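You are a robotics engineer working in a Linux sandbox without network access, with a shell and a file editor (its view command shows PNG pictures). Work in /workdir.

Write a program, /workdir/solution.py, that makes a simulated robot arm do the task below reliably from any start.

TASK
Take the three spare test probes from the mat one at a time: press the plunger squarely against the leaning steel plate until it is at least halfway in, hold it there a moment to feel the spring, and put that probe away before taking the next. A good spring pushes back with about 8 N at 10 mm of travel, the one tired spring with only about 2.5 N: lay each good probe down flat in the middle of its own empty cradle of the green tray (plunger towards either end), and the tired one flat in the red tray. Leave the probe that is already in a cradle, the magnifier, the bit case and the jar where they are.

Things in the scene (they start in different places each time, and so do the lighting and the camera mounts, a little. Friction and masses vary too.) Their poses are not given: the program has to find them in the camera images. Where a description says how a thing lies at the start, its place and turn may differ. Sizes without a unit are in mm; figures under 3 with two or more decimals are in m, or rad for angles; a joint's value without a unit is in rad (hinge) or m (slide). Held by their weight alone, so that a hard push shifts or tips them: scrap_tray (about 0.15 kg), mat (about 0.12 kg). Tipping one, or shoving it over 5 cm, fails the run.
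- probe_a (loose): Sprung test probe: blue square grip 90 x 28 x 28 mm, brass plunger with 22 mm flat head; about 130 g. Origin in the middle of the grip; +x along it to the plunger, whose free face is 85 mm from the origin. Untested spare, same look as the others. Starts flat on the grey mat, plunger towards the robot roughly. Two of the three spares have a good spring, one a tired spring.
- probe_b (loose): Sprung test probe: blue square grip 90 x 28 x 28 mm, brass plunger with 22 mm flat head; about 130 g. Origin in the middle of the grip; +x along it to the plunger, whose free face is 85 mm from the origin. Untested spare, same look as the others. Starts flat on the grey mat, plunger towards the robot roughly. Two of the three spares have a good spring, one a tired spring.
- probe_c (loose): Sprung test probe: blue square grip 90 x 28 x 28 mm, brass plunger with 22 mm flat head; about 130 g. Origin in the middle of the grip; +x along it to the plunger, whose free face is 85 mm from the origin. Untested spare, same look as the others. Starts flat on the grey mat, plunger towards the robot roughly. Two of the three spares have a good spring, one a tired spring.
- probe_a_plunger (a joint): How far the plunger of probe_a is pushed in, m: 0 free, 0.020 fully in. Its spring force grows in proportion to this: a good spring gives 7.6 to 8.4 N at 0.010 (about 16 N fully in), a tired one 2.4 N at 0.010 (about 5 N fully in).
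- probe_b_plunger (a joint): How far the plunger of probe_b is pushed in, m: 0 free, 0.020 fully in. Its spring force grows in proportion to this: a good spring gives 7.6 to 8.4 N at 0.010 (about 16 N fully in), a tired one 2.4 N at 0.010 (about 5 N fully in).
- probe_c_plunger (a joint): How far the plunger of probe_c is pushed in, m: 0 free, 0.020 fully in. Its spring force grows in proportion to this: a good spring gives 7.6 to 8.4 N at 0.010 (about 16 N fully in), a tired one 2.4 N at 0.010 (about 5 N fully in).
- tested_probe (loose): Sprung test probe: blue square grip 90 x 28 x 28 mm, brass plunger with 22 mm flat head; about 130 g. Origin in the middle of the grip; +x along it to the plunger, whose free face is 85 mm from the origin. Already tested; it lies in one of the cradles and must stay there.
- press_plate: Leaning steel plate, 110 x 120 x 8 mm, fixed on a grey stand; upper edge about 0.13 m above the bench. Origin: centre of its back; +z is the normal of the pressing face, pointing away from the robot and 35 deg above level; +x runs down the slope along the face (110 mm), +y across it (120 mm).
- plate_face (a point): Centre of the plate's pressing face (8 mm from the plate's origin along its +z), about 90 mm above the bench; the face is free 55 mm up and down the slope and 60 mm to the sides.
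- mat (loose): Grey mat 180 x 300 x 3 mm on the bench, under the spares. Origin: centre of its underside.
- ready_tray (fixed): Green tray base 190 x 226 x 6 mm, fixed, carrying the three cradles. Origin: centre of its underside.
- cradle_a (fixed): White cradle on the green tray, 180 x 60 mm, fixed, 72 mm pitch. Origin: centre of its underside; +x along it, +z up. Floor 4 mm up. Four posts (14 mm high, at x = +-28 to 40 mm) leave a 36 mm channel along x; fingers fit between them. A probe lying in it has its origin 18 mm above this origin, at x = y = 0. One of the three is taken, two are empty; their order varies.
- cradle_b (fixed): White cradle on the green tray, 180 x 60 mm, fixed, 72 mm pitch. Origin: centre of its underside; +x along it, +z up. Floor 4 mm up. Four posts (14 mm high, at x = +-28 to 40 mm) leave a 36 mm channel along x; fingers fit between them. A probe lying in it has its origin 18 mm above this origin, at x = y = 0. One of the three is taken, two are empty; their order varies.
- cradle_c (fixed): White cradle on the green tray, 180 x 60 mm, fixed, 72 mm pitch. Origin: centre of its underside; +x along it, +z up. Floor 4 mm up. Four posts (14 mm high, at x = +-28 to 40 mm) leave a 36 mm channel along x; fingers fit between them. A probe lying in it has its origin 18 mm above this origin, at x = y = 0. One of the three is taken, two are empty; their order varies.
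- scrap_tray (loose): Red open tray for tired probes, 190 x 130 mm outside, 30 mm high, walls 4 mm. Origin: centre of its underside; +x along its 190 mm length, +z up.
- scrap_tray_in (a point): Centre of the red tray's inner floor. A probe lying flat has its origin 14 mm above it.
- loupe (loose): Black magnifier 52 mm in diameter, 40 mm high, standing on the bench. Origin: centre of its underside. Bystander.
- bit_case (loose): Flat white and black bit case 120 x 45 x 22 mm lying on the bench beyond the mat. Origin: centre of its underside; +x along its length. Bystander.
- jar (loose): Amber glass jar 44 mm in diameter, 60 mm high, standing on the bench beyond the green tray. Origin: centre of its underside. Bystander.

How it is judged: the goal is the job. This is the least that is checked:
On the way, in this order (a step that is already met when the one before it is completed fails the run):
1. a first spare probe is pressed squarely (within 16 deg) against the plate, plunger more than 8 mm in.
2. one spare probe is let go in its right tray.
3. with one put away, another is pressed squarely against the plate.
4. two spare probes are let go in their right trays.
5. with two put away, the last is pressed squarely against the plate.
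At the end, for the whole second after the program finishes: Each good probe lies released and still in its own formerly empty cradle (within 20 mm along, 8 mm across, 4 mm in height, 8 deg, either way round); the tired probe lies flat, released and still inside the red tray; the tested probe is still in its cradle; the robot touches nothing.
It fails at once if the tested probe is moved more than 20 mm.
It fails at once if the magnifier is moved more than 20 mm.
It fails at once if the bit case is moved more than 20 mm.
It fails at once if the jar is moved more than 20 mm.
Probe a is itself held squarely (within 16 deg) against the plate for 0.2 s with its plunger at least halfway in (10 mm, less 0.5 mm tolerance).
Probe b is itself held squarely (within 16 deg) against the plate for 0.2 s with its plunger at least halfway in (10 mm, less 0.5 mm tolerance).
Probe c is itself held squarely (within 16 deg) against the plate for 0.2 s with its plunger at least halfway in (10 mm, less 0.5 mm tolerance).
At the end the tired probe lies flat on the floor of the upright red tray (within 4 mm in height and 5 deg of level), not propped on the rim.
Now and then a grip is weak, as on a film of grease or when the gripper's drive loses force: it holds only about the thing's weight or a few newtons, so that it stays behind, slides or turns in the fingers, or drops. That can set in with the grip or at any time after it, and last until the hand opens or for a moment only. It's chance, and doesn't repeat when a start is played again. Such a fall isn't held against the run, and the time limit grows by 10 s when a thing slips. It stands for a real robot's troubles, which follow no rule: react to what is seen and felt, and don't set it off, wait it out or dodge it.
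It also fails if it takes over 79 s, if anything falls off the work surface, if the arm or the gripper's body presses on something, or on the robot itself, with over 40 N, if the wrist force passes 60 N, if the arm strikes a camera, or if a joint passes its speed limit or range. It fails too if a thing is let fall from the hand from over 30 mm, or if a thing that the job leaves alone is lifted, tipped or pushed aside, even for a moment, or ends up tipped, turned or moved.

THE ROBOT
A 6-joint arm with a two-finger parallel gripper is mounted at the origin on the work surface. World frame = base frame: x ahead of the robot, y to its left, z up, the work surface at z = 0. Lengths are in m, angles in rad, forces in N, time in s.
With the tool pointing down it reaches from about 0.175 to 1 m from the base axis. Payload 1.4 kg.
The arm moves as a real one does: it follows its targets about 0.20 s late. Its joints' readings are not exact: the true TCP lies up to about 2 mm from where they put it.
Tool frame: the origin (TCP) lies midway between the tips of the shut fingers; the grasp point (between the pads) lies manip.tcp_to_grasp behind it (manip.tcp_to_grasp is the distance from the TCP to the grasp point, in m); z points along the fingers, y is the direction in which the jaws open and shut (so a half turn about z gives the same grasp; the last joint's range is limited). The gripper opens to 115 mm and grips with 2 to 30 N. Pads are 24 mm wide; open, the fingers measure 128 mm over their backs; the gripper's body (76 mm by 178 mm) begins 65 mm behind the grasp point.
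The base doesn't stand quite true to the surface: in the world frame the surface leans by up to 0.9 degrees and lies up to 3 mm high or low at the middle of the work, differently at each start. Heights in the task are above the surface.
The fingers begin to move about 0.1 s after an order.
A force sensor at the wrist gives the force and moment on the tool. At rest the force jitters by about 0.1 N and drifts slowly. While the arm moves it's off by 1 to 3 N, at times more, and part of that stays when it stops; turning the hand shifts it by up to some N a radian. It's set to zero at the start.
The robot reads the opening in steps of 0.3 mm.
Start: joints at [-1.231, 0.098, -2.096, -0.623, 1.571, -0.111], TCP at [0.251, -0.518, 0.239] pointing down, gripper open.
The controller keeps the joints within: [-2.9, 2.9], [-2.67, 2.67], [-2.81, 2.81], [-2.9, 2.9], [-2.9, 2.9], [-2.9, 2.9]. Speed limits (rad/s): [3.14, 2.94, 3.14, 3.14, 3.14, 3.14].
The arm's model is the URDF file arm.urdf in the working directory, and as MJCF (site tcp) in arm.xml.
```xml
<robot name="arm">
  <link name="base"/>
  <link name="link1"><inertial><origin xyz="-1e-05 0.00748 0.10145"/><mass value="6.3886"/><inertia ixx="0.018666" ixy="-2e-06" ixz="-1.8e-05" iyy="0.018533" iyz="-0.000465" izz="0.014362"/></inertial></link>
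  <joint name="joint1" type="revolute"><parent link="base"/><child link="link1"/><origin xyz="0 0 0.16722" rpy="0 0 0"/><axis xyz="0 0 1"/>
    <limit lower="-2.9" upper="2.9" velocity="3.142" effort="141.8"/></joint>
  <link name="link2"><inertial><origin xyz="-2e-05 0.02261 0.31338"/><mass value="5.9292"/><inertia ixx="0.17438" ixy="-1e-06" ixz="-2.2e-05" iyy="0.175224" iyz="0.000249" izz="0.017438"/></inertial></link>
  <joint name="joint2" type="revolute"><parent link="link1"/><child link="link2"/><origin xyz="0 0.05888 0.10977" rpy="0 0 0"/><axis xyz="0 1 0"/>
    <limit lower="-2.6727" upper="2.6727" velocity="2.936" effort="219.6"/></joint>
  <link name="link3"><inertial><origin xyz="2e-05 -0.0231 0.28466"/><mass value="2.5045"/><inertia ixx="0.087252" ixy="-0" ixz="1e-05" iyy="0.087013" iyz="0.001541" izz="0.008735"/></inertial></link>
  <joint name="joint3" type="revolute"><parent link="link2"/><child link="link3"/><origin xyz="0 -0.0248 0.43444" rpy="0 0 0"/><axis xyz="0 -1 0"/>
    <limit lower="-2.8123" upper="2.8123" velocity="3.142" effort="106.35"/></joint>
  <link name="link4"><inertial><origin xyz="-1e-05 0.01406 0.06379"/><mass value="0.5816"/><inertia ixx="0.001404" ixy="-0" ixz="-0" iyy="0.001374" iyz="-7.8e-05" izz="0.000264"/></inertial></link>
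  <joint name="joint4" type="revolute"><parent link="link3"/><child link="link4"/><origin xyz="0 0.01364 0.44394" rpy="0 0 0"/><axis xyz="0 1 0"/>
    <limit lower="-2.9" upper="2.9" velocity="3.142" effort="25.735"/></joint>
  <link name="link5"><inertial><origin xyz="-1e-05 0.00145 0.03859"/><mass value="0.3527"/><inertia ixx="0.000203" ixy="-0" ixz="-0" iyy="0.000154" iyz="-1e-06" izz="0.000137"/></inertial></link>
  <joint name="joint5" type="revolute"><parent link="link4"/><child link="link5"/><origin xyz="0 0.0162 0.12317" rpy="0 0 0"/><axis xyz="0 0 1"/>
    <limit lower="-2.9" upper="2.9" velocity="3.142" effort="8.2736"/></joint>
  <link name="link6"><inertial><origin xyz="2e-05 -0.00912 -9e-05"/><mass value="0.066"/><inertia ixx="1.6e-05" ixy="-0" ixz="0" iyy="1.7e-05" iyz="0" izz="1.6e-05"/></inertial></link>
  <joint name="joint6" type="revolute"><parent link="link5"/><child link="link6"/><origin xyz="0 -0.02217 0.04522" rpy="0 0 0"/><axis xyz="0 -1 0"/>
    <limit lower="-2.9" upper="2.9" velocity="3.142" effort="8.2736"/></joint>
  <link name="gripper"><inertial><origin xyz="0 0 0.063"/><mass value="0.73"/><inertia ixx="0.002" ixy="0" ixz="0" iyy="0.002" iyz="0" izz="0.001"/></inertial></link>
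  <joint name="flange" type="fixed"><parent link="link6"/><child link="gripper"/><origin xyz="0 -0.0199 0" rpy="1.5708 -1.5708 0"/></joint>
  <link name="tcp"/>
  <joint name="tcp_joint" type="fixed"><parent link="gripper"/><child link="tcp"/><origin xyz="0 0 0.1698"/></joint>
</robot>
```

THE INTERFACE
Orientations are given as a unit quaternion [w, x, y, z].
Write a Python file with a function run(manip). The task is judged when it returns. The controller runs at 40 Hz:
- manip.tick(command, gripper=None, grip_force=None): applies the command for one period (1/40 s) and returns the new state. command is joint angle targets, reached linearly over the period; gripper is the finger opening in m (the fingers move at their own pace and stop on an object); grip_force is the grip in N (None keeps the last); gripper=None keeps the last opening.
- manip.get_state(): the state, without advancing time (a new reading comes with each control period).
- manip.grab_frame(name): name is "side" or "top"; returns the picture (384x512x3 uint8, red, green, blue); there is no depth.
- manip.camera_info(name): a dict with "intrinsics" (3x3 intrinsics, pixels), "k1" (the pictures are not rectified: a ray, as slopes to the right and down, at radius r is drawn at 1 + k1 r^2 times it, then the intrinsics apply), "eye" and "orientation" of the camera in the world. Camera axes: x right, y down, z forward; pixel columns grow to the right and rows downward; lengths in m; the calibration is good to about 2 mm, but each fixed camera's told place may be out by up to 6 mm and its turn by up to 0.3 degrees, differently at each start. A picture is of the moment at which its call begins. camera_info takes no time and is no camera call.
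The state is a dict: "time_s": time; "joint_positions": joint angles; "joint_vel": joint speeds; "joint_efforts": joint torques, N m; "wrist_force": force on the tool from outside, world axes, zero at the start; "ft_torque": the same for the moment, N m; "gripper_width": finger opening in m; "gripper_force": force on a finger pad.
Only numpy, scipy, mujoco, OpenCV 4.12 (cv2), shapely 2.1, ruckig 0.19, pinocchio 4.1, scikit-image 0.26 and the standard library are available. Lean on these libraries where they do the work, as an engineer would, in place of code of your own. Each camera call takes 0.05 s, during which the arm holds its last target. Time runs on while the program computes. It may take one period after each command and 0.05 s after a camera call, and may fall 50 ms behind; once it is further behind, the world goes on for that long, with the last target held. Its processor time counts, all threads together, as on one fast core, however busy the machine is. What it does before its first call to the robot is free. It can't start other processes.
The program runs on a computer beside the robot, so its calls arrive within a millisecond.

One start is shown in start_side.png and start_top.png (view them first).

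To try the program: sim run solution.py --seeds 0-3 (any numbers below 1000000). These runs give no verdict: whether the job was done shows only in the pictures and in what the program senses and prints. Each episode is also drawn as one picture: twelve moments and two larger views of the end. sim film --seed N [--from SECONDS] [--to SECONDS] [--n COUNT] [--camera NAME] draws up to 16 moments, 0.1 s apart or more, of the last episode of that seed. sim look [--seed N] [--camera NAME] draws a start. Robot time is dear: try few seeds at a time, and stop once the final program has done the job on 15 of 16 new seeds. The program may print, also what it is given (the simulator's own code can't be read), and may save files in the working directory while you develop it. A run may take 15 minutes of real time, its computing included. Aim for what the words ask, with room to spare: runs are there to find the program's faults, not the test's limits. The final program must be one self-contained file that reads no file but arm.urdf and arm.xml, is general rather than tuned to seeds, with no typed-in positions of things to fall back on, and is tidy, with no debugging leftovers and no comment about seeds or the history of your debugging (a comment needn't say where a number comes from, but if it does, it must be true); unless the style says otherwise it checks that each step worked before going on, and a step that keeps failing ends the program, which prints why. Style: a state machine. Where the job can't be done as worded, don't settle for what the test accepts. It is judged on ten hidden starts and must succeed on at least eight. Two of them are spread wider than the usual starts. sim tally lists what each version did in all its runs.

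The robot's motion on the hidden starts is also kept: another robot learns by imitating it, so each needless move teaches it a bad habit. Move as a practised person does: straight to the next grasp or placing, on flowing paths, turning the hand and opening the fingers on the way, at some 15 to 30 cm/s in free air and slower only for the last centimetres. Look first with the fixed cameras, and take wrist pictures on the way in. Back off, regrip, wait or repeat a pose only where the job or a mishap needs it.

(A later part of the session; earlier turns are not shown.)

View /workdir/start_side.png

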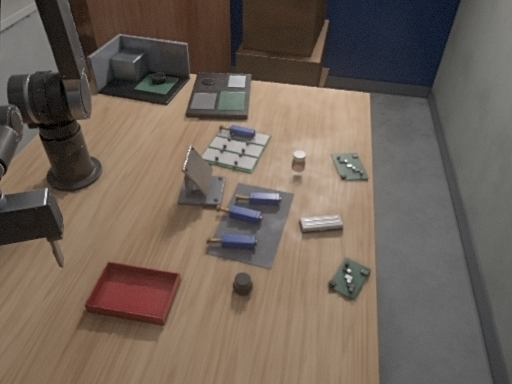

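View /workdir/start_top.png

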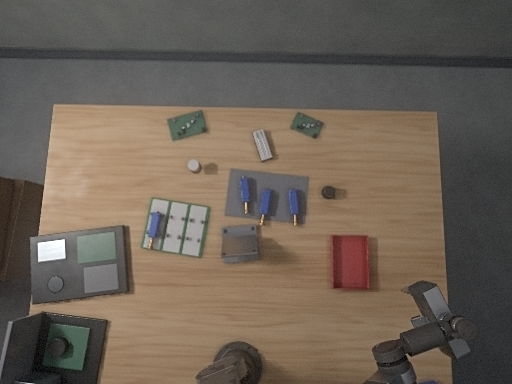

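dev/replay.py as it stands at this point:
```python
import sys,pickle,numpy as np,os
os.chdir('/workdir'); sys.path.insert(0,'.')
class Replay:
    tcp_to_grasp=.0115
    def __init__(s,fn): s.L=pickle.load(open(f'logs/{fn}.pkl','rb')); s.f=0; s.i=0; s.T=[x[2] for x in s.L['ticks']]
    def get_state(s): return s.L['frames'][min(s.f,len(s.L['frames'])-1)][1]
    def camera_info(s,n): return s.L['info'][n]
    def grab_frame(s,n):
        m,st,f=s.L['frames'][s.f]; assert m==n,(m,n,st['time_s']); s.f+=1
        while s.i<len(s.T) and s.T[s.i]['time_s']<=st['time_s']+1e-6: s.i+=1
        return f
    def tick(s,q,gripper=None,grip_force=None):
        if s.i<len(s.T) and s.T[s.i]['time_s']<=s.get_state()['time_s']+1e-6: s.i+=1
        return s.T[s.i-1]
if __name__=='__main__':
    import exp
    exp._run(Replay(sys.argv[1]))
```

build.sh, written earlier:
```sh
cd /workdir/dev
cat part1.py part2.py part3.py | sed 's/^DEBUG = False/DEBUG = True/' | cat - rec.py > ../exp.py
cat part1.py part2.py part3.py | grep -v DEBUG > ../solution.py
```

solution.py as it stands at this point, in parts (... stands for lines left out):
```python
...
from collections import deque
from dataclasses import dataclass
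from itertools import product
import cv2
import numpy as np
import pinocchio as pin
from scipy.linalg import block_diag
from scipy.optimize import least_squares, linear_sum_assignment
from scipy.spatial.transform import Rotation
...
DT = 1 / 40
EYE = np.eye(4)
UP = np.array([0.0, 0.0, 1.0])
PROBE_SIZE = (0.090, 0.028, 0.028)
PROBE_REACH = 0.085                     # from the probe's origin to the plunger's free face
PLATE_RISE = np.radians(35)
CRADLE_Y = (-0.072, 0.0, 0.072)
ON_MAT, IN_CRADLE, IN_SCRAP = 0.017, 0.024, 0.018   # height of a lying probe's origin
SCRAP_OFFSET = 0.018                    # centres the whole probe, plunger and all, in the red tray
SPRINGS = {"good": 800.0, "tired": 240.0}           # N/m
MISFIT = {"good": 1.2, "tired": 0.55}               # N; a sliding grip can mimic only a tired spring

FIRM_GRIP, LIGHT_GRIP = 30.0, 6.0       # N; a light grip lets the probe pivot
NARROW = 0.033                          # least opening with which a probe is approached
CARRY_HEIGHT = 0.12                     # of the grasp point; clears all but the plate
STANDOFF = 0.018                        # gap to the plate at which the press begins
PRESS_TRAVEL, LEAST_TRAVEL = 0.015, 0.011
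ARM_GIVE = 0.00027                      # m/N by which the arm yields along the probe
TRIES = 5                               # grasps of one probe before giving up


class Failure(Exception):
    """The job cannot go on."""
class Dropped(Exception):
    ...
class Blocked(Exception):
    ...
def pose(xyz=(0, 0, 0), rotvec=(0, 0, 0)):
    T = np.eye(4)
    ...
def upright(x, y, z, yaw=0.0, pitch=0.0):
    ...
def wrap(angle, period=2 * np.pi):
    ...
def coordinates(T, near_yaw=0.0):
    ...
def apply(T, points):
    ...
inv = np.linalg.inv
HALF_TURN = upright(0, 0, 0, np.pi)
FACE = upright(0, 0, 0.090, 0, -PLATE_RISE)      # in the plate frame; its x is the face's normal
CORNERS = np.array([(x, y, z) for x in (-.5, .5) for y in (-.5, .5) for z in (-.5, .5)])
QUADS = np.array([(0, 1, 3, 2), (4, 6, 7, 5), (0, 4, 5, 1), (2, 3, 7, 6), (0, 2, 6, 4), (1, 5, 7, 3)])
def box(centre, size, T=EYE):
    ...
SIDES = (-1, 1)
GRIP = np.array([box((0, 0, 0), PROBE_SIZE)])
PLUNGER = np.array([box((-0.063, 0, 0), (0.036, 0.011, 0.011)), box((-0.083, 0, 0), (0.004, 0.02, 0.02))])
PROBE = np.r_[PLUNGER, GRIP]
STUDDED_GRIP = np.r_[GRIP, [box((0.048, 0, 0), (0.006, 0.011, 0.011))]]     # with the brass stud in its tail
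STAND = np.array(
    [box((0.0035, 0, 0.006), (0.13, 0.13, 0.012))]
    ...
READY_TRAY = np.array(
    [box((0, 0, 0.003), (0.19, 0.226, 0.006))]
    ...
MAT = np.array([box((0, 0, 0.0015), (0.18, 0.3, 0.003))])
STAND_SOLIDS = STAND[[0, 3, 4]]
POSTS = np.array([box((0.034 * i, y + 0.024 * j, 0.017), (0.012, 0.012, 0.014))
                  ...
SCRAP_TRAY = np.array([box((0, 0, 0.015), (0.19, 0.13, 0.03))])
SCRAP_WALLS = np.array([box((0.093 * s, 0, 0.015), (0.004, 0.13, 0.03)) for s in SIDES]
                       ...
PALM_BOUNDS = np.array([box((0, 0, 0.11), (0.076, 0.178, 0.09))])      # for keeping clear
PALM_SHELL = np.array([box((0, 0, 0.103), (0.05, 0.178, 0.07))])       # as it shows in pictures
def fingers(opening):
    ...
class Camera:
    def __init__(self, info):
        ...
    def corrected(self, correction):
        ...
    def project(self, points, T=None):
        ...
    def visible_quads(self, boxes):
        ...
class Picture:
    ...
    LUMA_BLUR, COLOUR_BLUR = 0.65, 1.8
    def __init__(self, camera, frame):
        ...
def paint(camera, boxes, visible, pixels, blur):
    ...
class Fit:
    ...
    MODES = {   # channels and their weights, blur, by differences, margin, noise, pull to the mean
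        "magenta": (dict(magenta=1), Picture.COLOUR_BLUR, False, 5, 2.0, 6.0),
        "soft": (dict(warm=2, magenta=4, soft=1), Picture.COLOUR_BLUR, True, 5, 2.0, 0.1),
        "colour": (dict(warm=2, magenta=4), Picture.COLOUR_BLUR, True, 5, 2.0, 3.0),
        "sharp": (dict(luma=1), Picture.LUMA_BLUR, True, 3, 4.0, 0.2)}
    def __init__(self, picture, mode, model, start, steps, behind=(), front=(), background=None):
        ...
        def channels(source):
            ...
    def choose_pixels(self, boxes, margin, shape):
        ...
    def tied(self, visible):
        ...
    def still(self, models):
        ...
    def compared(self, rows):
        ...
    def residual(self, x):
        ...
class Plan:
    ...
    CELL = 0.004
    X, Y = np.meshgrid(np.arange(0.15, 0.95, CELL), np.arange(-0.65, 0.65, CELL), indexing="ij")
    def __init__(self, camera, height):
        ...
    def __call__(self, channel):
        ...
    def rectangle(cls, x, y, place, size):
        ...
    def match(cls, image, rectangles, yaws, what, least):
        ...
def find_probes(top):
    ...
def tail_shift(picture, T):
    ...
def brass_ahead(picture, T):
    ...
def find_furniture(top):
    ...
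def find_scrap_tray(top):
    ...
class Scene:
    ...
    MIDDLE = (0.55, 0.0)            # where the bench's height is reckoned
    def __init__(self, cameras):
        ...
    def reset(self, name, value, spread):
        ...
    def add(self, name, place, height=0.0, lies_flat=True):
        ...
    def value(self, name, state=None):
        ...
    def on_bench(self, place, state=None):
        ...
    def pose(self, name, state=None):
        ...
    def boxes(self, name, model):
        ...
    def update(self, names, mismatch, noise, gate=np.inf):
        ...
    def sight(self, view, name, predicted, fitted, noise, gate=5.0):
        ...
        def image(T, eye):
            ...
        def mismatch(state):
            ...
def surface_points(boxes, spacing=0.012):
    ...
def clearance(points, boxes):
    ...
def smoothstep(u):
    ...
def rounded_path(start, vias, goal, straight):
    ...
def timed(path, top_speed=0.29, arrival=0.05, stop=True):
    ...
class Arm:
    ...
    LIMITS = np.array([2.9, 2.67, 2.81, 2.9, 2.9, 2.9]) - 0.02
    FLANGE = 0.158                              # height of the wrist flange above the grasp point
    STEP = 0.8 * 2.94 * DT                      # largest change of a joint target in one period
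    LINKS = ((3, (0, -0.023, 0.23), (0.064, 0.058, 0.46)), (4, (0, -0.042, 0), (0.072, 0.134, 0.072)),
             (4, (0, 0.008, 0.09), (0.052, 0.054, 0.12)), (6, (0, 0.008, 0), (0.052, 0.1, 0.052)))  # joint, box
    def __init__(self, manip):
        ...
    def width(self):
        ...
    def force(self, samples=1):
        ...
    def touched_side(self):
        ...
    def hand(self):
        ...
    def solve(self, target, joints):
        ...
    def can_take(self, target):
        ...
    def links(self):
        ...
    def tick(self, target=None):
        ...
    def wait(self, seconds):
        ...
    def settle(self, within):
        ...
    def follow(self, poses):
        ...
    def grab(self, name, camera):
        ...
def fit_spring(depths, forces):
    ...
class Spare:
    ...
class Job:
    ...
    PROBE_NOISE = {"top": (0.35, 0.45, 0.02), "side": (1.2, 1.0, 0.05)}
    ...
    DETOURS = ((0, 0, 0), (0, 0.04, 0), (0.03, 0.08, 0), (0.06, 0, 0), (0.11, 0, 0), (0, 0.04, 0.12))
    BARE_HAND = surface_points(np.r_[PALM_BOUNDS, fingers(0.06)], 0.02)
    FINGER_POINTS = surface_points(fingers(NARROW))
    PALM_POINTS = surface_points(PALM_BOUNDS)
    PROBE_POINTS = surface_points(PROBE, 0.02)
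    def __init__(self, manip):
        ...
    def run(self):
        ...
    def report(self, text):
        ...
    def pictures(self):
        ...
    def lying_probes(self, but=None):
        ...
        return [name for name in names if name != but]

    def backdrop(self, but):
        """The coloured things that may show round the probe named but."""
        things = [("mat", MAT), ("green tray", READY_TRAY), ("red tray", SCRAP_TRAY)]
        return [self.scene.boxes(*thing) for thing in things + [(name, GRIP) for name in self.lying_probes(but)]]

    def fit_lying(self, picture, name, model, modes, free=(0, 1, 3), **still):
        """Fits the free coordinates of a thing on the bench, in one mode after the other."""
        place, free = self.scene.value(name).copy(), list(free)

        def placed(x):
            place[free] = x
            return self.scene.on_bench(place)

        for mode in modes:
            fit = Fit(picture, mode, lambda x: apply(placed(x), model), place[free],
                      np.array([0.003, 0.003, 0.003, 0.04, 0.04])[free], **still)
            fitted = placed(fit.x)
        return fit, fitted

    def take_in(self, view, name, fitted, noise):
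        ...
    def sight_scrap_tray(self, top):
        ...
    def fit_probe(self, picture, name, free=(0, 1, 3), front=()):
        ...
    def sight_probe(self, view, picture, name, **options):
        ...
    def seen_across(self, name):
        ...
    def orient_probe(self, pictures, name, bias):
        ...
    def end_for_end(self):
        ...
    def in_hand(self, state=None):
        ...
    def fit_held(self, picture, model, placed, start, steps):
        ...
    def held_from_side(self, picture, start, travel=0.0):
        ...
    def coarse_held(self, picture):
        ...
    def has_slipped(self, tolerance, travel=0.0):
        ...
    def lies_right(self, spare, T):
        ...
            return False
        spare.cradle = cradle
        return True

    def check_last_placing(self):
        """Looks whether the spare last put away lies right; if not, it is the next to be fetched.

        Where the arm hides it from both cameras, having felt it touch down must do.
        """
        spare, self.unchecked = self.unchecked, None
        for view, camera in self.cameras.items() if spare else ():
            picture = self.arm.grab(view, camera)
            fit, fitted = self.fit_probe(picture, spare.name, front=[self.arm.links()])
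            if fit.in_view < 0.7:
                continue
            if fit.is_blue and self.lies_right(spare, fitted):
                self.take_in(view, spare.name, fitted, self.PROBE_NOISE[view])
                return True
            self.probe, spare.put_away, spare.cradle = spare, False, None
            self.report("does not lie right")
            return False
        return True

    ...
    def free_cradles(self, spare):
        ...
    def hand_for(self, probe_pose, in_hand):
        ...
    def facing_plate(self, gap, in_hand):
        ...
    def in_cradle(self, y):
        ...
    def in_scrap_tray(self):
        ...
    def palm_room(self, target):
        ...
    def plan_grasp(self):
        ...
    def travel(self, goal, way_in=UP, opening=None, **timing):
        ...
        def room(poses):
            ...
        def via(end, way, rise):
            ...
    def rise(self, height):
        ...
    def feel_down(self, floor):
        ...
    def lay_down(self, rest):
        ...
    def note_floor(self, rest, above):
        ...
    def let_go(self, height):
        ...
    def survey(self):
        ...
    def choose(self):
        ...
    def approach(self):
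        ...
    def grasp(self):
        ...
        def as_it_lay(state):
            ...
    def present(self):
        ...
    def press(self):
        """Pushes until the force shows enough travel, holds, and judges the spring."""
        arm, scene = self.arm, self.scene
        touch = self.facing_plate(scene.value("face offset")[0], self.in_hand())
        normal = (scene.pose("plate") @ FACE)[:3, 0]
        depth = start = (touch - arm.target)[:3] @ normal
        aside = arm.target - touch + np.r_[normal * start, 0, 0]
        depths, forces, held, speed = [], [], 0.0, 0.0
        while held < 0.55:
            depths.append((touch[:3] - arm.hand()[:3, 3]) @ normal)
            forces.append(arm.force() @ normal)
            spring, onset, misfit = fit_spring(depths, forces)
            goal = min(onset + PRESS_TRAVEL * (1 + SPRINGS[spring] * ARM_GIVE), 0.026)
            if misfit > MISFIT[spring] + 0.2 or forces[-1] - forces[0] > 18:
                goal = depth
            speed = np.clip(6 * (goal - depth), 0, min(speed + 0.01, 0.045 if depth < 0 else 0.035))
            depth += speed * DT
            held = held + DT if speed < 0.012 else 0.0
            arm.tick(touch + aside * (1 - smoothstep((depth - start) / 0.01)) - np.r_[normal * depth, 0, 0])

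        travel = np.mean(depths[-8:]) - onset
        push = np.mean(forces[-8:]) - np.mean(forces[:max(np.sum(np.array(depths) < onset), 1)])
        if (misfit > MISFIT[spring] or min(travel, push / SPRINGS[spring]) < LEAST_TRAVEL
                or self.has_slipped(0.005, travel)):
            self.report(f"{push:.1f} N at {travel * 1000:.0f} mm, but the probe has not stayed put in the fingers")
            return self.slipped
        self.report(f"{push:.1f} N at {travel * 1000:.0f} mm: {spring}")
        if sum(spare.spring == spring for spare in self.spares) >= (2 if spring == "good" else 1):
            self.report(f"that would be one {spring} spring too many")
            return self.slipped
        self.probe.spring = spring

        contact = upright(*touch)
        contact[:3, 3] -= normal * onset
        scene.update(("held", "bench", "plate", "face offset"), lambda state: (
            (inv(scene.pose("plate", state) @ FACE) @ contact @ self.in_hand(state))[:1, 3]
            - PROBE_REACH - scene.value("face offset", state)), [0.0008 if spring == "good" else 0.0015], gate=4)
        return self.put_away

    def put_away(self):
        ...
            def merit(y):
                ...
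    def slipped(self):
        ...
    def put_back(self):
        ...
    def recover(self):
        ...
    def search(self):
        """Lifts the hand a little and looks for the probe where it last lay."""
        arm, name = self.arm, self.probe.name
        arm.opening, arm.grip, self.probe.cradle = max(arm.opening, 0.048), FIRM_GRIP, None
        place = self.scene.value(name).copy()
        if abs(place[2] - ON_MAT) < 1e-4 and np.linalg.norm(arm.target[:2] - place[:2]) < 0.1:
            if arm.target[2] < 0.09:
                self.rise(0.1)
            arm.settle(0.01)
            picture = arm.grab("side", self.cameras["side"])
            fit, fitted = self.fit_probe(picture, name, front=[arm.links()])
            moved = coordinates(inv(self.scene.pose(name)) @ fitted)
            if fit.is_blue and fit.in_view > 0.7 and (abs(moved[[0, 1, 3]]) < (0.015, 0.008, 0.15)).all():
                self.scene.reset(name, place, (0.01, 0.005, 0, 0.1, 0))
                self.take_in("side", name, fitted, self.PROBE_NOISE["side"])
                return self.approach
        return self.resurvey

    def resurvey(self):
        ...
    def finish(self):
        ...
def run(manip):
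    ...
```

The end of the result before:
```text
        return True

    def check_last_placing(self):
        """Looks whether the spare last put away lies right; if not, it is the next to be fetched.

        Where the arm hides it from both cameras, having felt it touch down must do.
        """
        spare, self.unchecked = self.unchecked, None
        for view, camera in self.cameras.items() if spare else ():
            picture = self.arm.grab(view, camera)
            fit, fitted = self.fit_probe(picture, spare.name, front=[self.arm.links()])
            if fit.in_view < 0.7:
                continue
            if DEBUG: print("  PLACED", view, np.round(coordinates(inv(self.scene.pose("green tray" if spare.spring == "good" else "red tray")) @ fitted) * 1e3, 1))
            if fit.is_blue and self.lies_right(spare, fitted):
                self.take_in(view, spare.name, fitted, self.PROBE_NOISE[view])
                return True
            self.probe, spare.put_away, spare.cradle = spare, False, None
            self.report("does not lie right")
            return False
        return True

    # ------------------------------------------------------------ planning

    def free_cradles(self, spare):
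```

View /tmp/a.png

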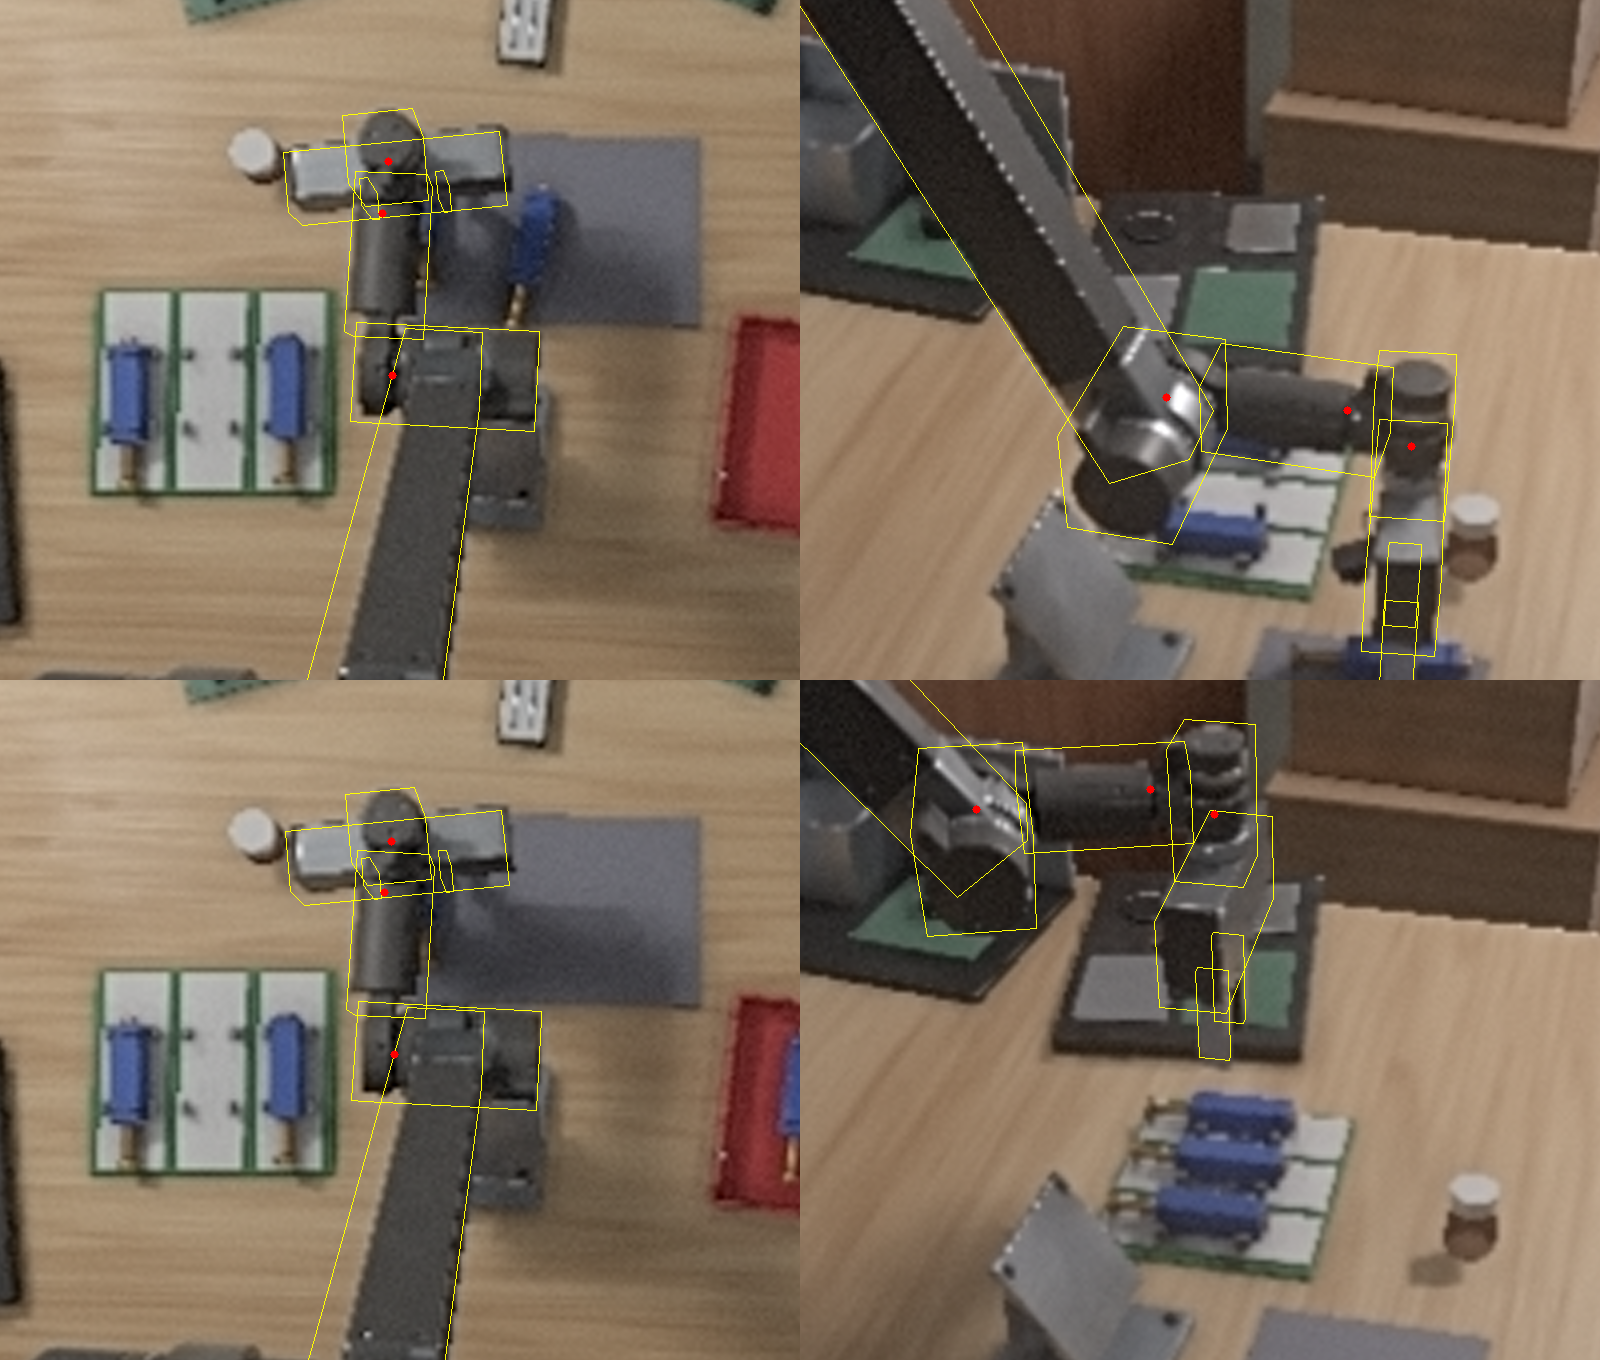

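```bash
cd /workdir && python - <<'E'
p='dev/part3.py'; s=open(p).read()
s=s.replace('''spare.name, front=[self.arm.links()])''','''spare.name, front=self.screens())''')
s=s.replace('''self.fit_probe(picture, name, front=[arm.links()])''','''self.fit_probe(picture, name, front=self.screens())''')
s=s.replace('''    def fit_lying(self, picture''','''    def screens(self):
        """The tall things that may hide a lying probe."""
        return [self.scene.boxes("plate", STAND_SOLIDS[2:]), self.arm.links()]

    def fit_lying(self, picture''')
s=s.replace("Where the arm hides it from both cameras","Where it is hidden from both cameras")
open(p,'w').write(s)
E
sh dev/build.sh; grep -n "screens" solution.py; ls -lt logs | head -20; for f in $(ls -t logs | head -9); do echo == $f; python dev/replay.py ${f%.pkl} 2>&1 | grep -E "PLACED|press |not lie|Assert|All three|Stopped" ; done; grep -h "press " /tmp/out_*.txt | grep tired
```

```text
716:    def screens(self):
848:            fit, fitted = self.fit_probe(picture, spare.name, front=self.screens())
1224:            fit, fitted = self.fit_probe(picture, name, front=self.screens())
total 130964
-rw-r--r-- 1 agent agent 13031933 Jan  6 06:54 0.7641.pkl
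-rw-r--r-- 1 agent agent 18999437 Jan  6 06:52 0.7657.pkl
-rw-r--r-- 1 agent agent 16313643 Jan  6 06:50 0.7531.pkl
-rw-r--r-- 1 agent agent 12673039 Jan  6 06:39 0.7180.pkl
-rw-r--r-- 1 agent agent 10663639 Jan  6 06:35 0.7289.pkl
-rw-r--r-- 1 agent agent 18129686 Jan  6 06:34 0.7361.pkl
-rw-r--r-- 1 agent agent 11247284 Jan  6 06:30 slide17.pkl
-rw-r--r-- 1 agent agent 11180256 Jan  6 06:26 0.7246.pkl
-rw-r--r-- 1 agent agent 11171186 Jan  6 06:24 0.7540.pkl
-rw-r--r-- 1 agent agent 10676051 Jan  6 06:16 0.7439.pkl
== 0.7641.pkl
  press good onset 1.3 travel 14.1 push 11.09 misfit 0.27
  PLACED top [  1.7 -71.7  24.   22.7  -0. ]
Stopped: the fingers do not open
== 0.7657.pkl
  press good onset -2.0 travel 13.3 push 10.57 misfit 0.22
  PLACED top [  0.3 -74.3  24.  -32.6   0. ]
  press good onset 0.3 travel 14.1 push 11.41 misfit 0.18
  PLACED top [ 1.  70.3 24.  12.6 -0. ]
  press tired onset 1.3 travel 14.4 push 3.30 misfit 0.26
  PLACED side [19.8 -0.6 18.  -4.   0. ]
All three spares are tested and put away.
== 0.7531.pkl
  press tired onset -0.5 travel 14.5 push 3.44 misfit 0.20
  PLACED top [18.9 -2.4 18.   7.7  0. ]
  press tired onset -6.0 travel 21.5 push 4.72 misfit 0.61
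  press good onset -0.7 travel 14.3 push 11.34 misfit 0.20
  PLACED top [  1.1 -71.2  24.    2.1  -0. ]
  press good onset -0.2 travel 14.2 push 11.42 misfit 0.13
  PLACED side [ 2.8  1.  24.  13.8  0. ]
All three spares are tested and put away.
== 0.7180.pkl
AssertionError: ('side', 'top', 9.0667)
== 0.7289.pkl
Stopped: the fingers do not open
== 0.7361.pkl
  press tired onset -3.7 travel 21.4 push 4.69 misfit 0.68
  press good onset 0.0 travel 14.2 push 11.55 misfit 0.21
  PLACED top [ 1.1  1.1 24.  -0.1 -0. ]
  press tired onset 1.0 travel 14.9 push 3.54 misfit 0.22
  PLACED top [18.9  0.6 18.   1.4 -0. ]
  press good onset 2.5 travel 13.8 push 10.53 misfit 0.71
AssertionError: ('side', 'top', 43.1)
== slide17.pkl
  press tired onset -4.0 travel 21.4 push 4.74 misfit 0.68
AssertionError: ('top', 'side', 7.55)
== 0.7246.pkl
  press good onset 2.3 travel 13.6 push 10.72 misfit 0.25
  PLACED top [ 2.3  0.2 24.  18.2 -0. ]
  press good onset -1.2 travel 13.8 push 11.17 misfit 0.21
  PLACED top [ 2.2 71.9 24.   2.9 -0. ]
  press tired onset -0.2 travel 14.7 push 3.59 misfit 0.19
  PLACED side [ 20.8  -1.7  18.  -27.4  -0. ]
All three spares are tested and put away.
== 0.7540.pkl
  press tired onset 0.0 travel 14.7 push 3.69 misfit 0.19
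  PLACED top [19.6  0.7 18.   9.7 -0. ]
  press good onset -1.0 travel 14.0 push 11.33 misfit 0.19
  PLACED top [ 2.1  1.4 24.   3.3  0. ]
  press good onset 1.0 travel 14.0 push 10.95 misfit 0.19
  PLACED side [ 1.9 73.5 24.  21.4  0. ]
All three spares are tested and put away.
      press tired onset 0.5 travel 14.3 push 3.55 misfit 0.19 astray -16.3
      press tired onset -1.5 travel 14.7 push 3.35 misfit 0.19
      press tired onset -0.5 travel 14.8 push 3.54 misfit 0.24
      press tired onset 1.3 travel 14.6 push 3.53 misfit 0.22
      press tired onset -3.7 travel 21.4 push 4.69 misfit 0.68
      press tired onset 1.0 travel 14.9 push 3.54 misfit 0.22
      press tired onset 0.3 travel 14.2 push 3.52 misfit 0.19 astray -10.4
      press tired onset -0.5 travel 14.5 push 3.44 misfit 0.20
      press tired onset -6.0 travel 21.5 push 4.72 misfit 0.61
      press tired onset 1.3 travel 14.4 push 3.30 misfit 0.26
```

```bash
cd /workdir && python - <<'E'
p='dev/part3.py'; s=open(p).read()
old='''        if (misfit > MISFIT[spring] or min(travel, push / SPRINGS[spring]) < LEAST_TRAVEL
                or self.has_slipped(0.005, travel)):'''
assert old in s
s=s.replace(old,'''        if (misfit > MISFIT[spring] or min(travel, push / SPRINGS[spring]) < LEAST_TRAVEL or travel > MOST_TRAVEL
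                or self.has_slipped(0.005, travel)):''')
open(p,'w').write(s)
p='dev/part1.py'; s=open(p).read()
s=s.replace("PRESS_TRAVEL, LEAST_TRAVEL = 0.015, 0.011","LEAST_TRAVEL, PRESS_TRAVEL, MOST_TRAVEL = 0.011, 0.015, 0.019      # of the plunger")
open(p,'w').write(s)
E
sh dev/build.sh; awk 'length>120' solution.py; grep -n "_TRAVEL" solution.py; sim run solution.py --seeds 2000-2003
```

```text
42:LEAST_TRAVEL, PRESS_TRAVEL, MOST_TRAVEL = 0.011, 0.015, 0.019      # of the plunger
1132:            goal = min(onset + PRESS_TRAVEL * (1 + SPRINGS[spring] * ARM_GIVE), 0.026)
1142:        if (misfit > MISFIT[spring] or min(travel, push / SPRINGS[spring]) < LEAST_TRAVEL or travel > MOST_TRAVEL
seed 2000: ran (33.63 s, 1.06 s of it while the program computed)
  peaks (forces smoothed over 0.04 s; joint_speed as a share of its limit): {'wrist_N': 11.42, 'joint_speed': 0.39}
  printed:
      7.9 s  spare 3: 11.3 N at 14 mm: good
     11.4 s  spare 3: put away
     18.5 s  spare 1: 10.3 N at 13 mm: good
     21.1 s  spare 1: put away
     27.7 s  spare 2: 3.2 N at 14 mm: tired
     31.4 s  spare 2: put away
    All three spares are tested and put away.
seed 2001: ran (31.97 s, 1.04 s of it while the program computed)
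  peaks (forces smoothed over 0.04 s; joint_speed as a share of its limit): {'wrist_N': 11.64, 'joint_speed': 0.45}
  printed:
      8.3 s  spare 3: 3.6 N at 15 mm: tired
     11.7 s  spare 3: put away
     17.9 s  spare 2: 11.6 N at 14 mm: good
     20.9 s  spare 2: put away
     26.5 s  spare 1: 11.1 N at 14 mm: good
     29.6 s  spare 1: put away
    All three spares are tested and put away.
seed 2002: ran (33.47 s, 0.9 s of it while the program computed)
  peaks (forces smoothed over 0.04 s; joint_speed as a share of its limit): {'wrist_N': 11.27, 'joint_speed': 0.47}
  printed:
      7.8 s  spare 3: 11.2 N at 14 mm: good
     10.6 s  spare 3: put away
     16.4 s  spare 1: 11.1 N at 14 mm: good
     19.4 s  spare 1: put away
     22.8 s  spare 2: lost from the fingers
     27.6 s  spare 2: 3.3 N at 14 mm: tired
     31.1 s  spare 2: put away
    All three spares are tested and put away.
seed 2003: ran (34.05 s, 1.05 s of it while the program computed)
  peaks (forces smoothed over 0.04 s; joint_speed as a share of its limit): {'wrist_N': 11.57, 'joint_speed': 0.46}
  printed:
      8.3 s  spare 3: 11.6 N at 14 mm: good
     11.7 s  spare 3: put away
     17.9 s  spare 1: 11.3 N at 14 mm: good
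     21.0 s  spare 1: put away
     27.9 s  spare 2: 4.0 N at 16 mm: tired
     31.7 s  spare 2: put away
    All three spares are tested and put away.
seed 2000 drawn, picture: /workdir/pics/film_33_2000.png
seed 2001 drawn, picture: /workdir/pics/film_33_2001.png
seed 2002 drawn, picture: /workdir/pics/film_33_2002.png
seed 2003 drawn, picture: /workdir/pics/film_33_2003.png
4 run
```

View /workdir/pics/film_33_2000.png

View /workdir/pics/film_33_2001.png

View /workdir/pics/film_33_2002.png

View /workdir/pics/film_33_2003.png

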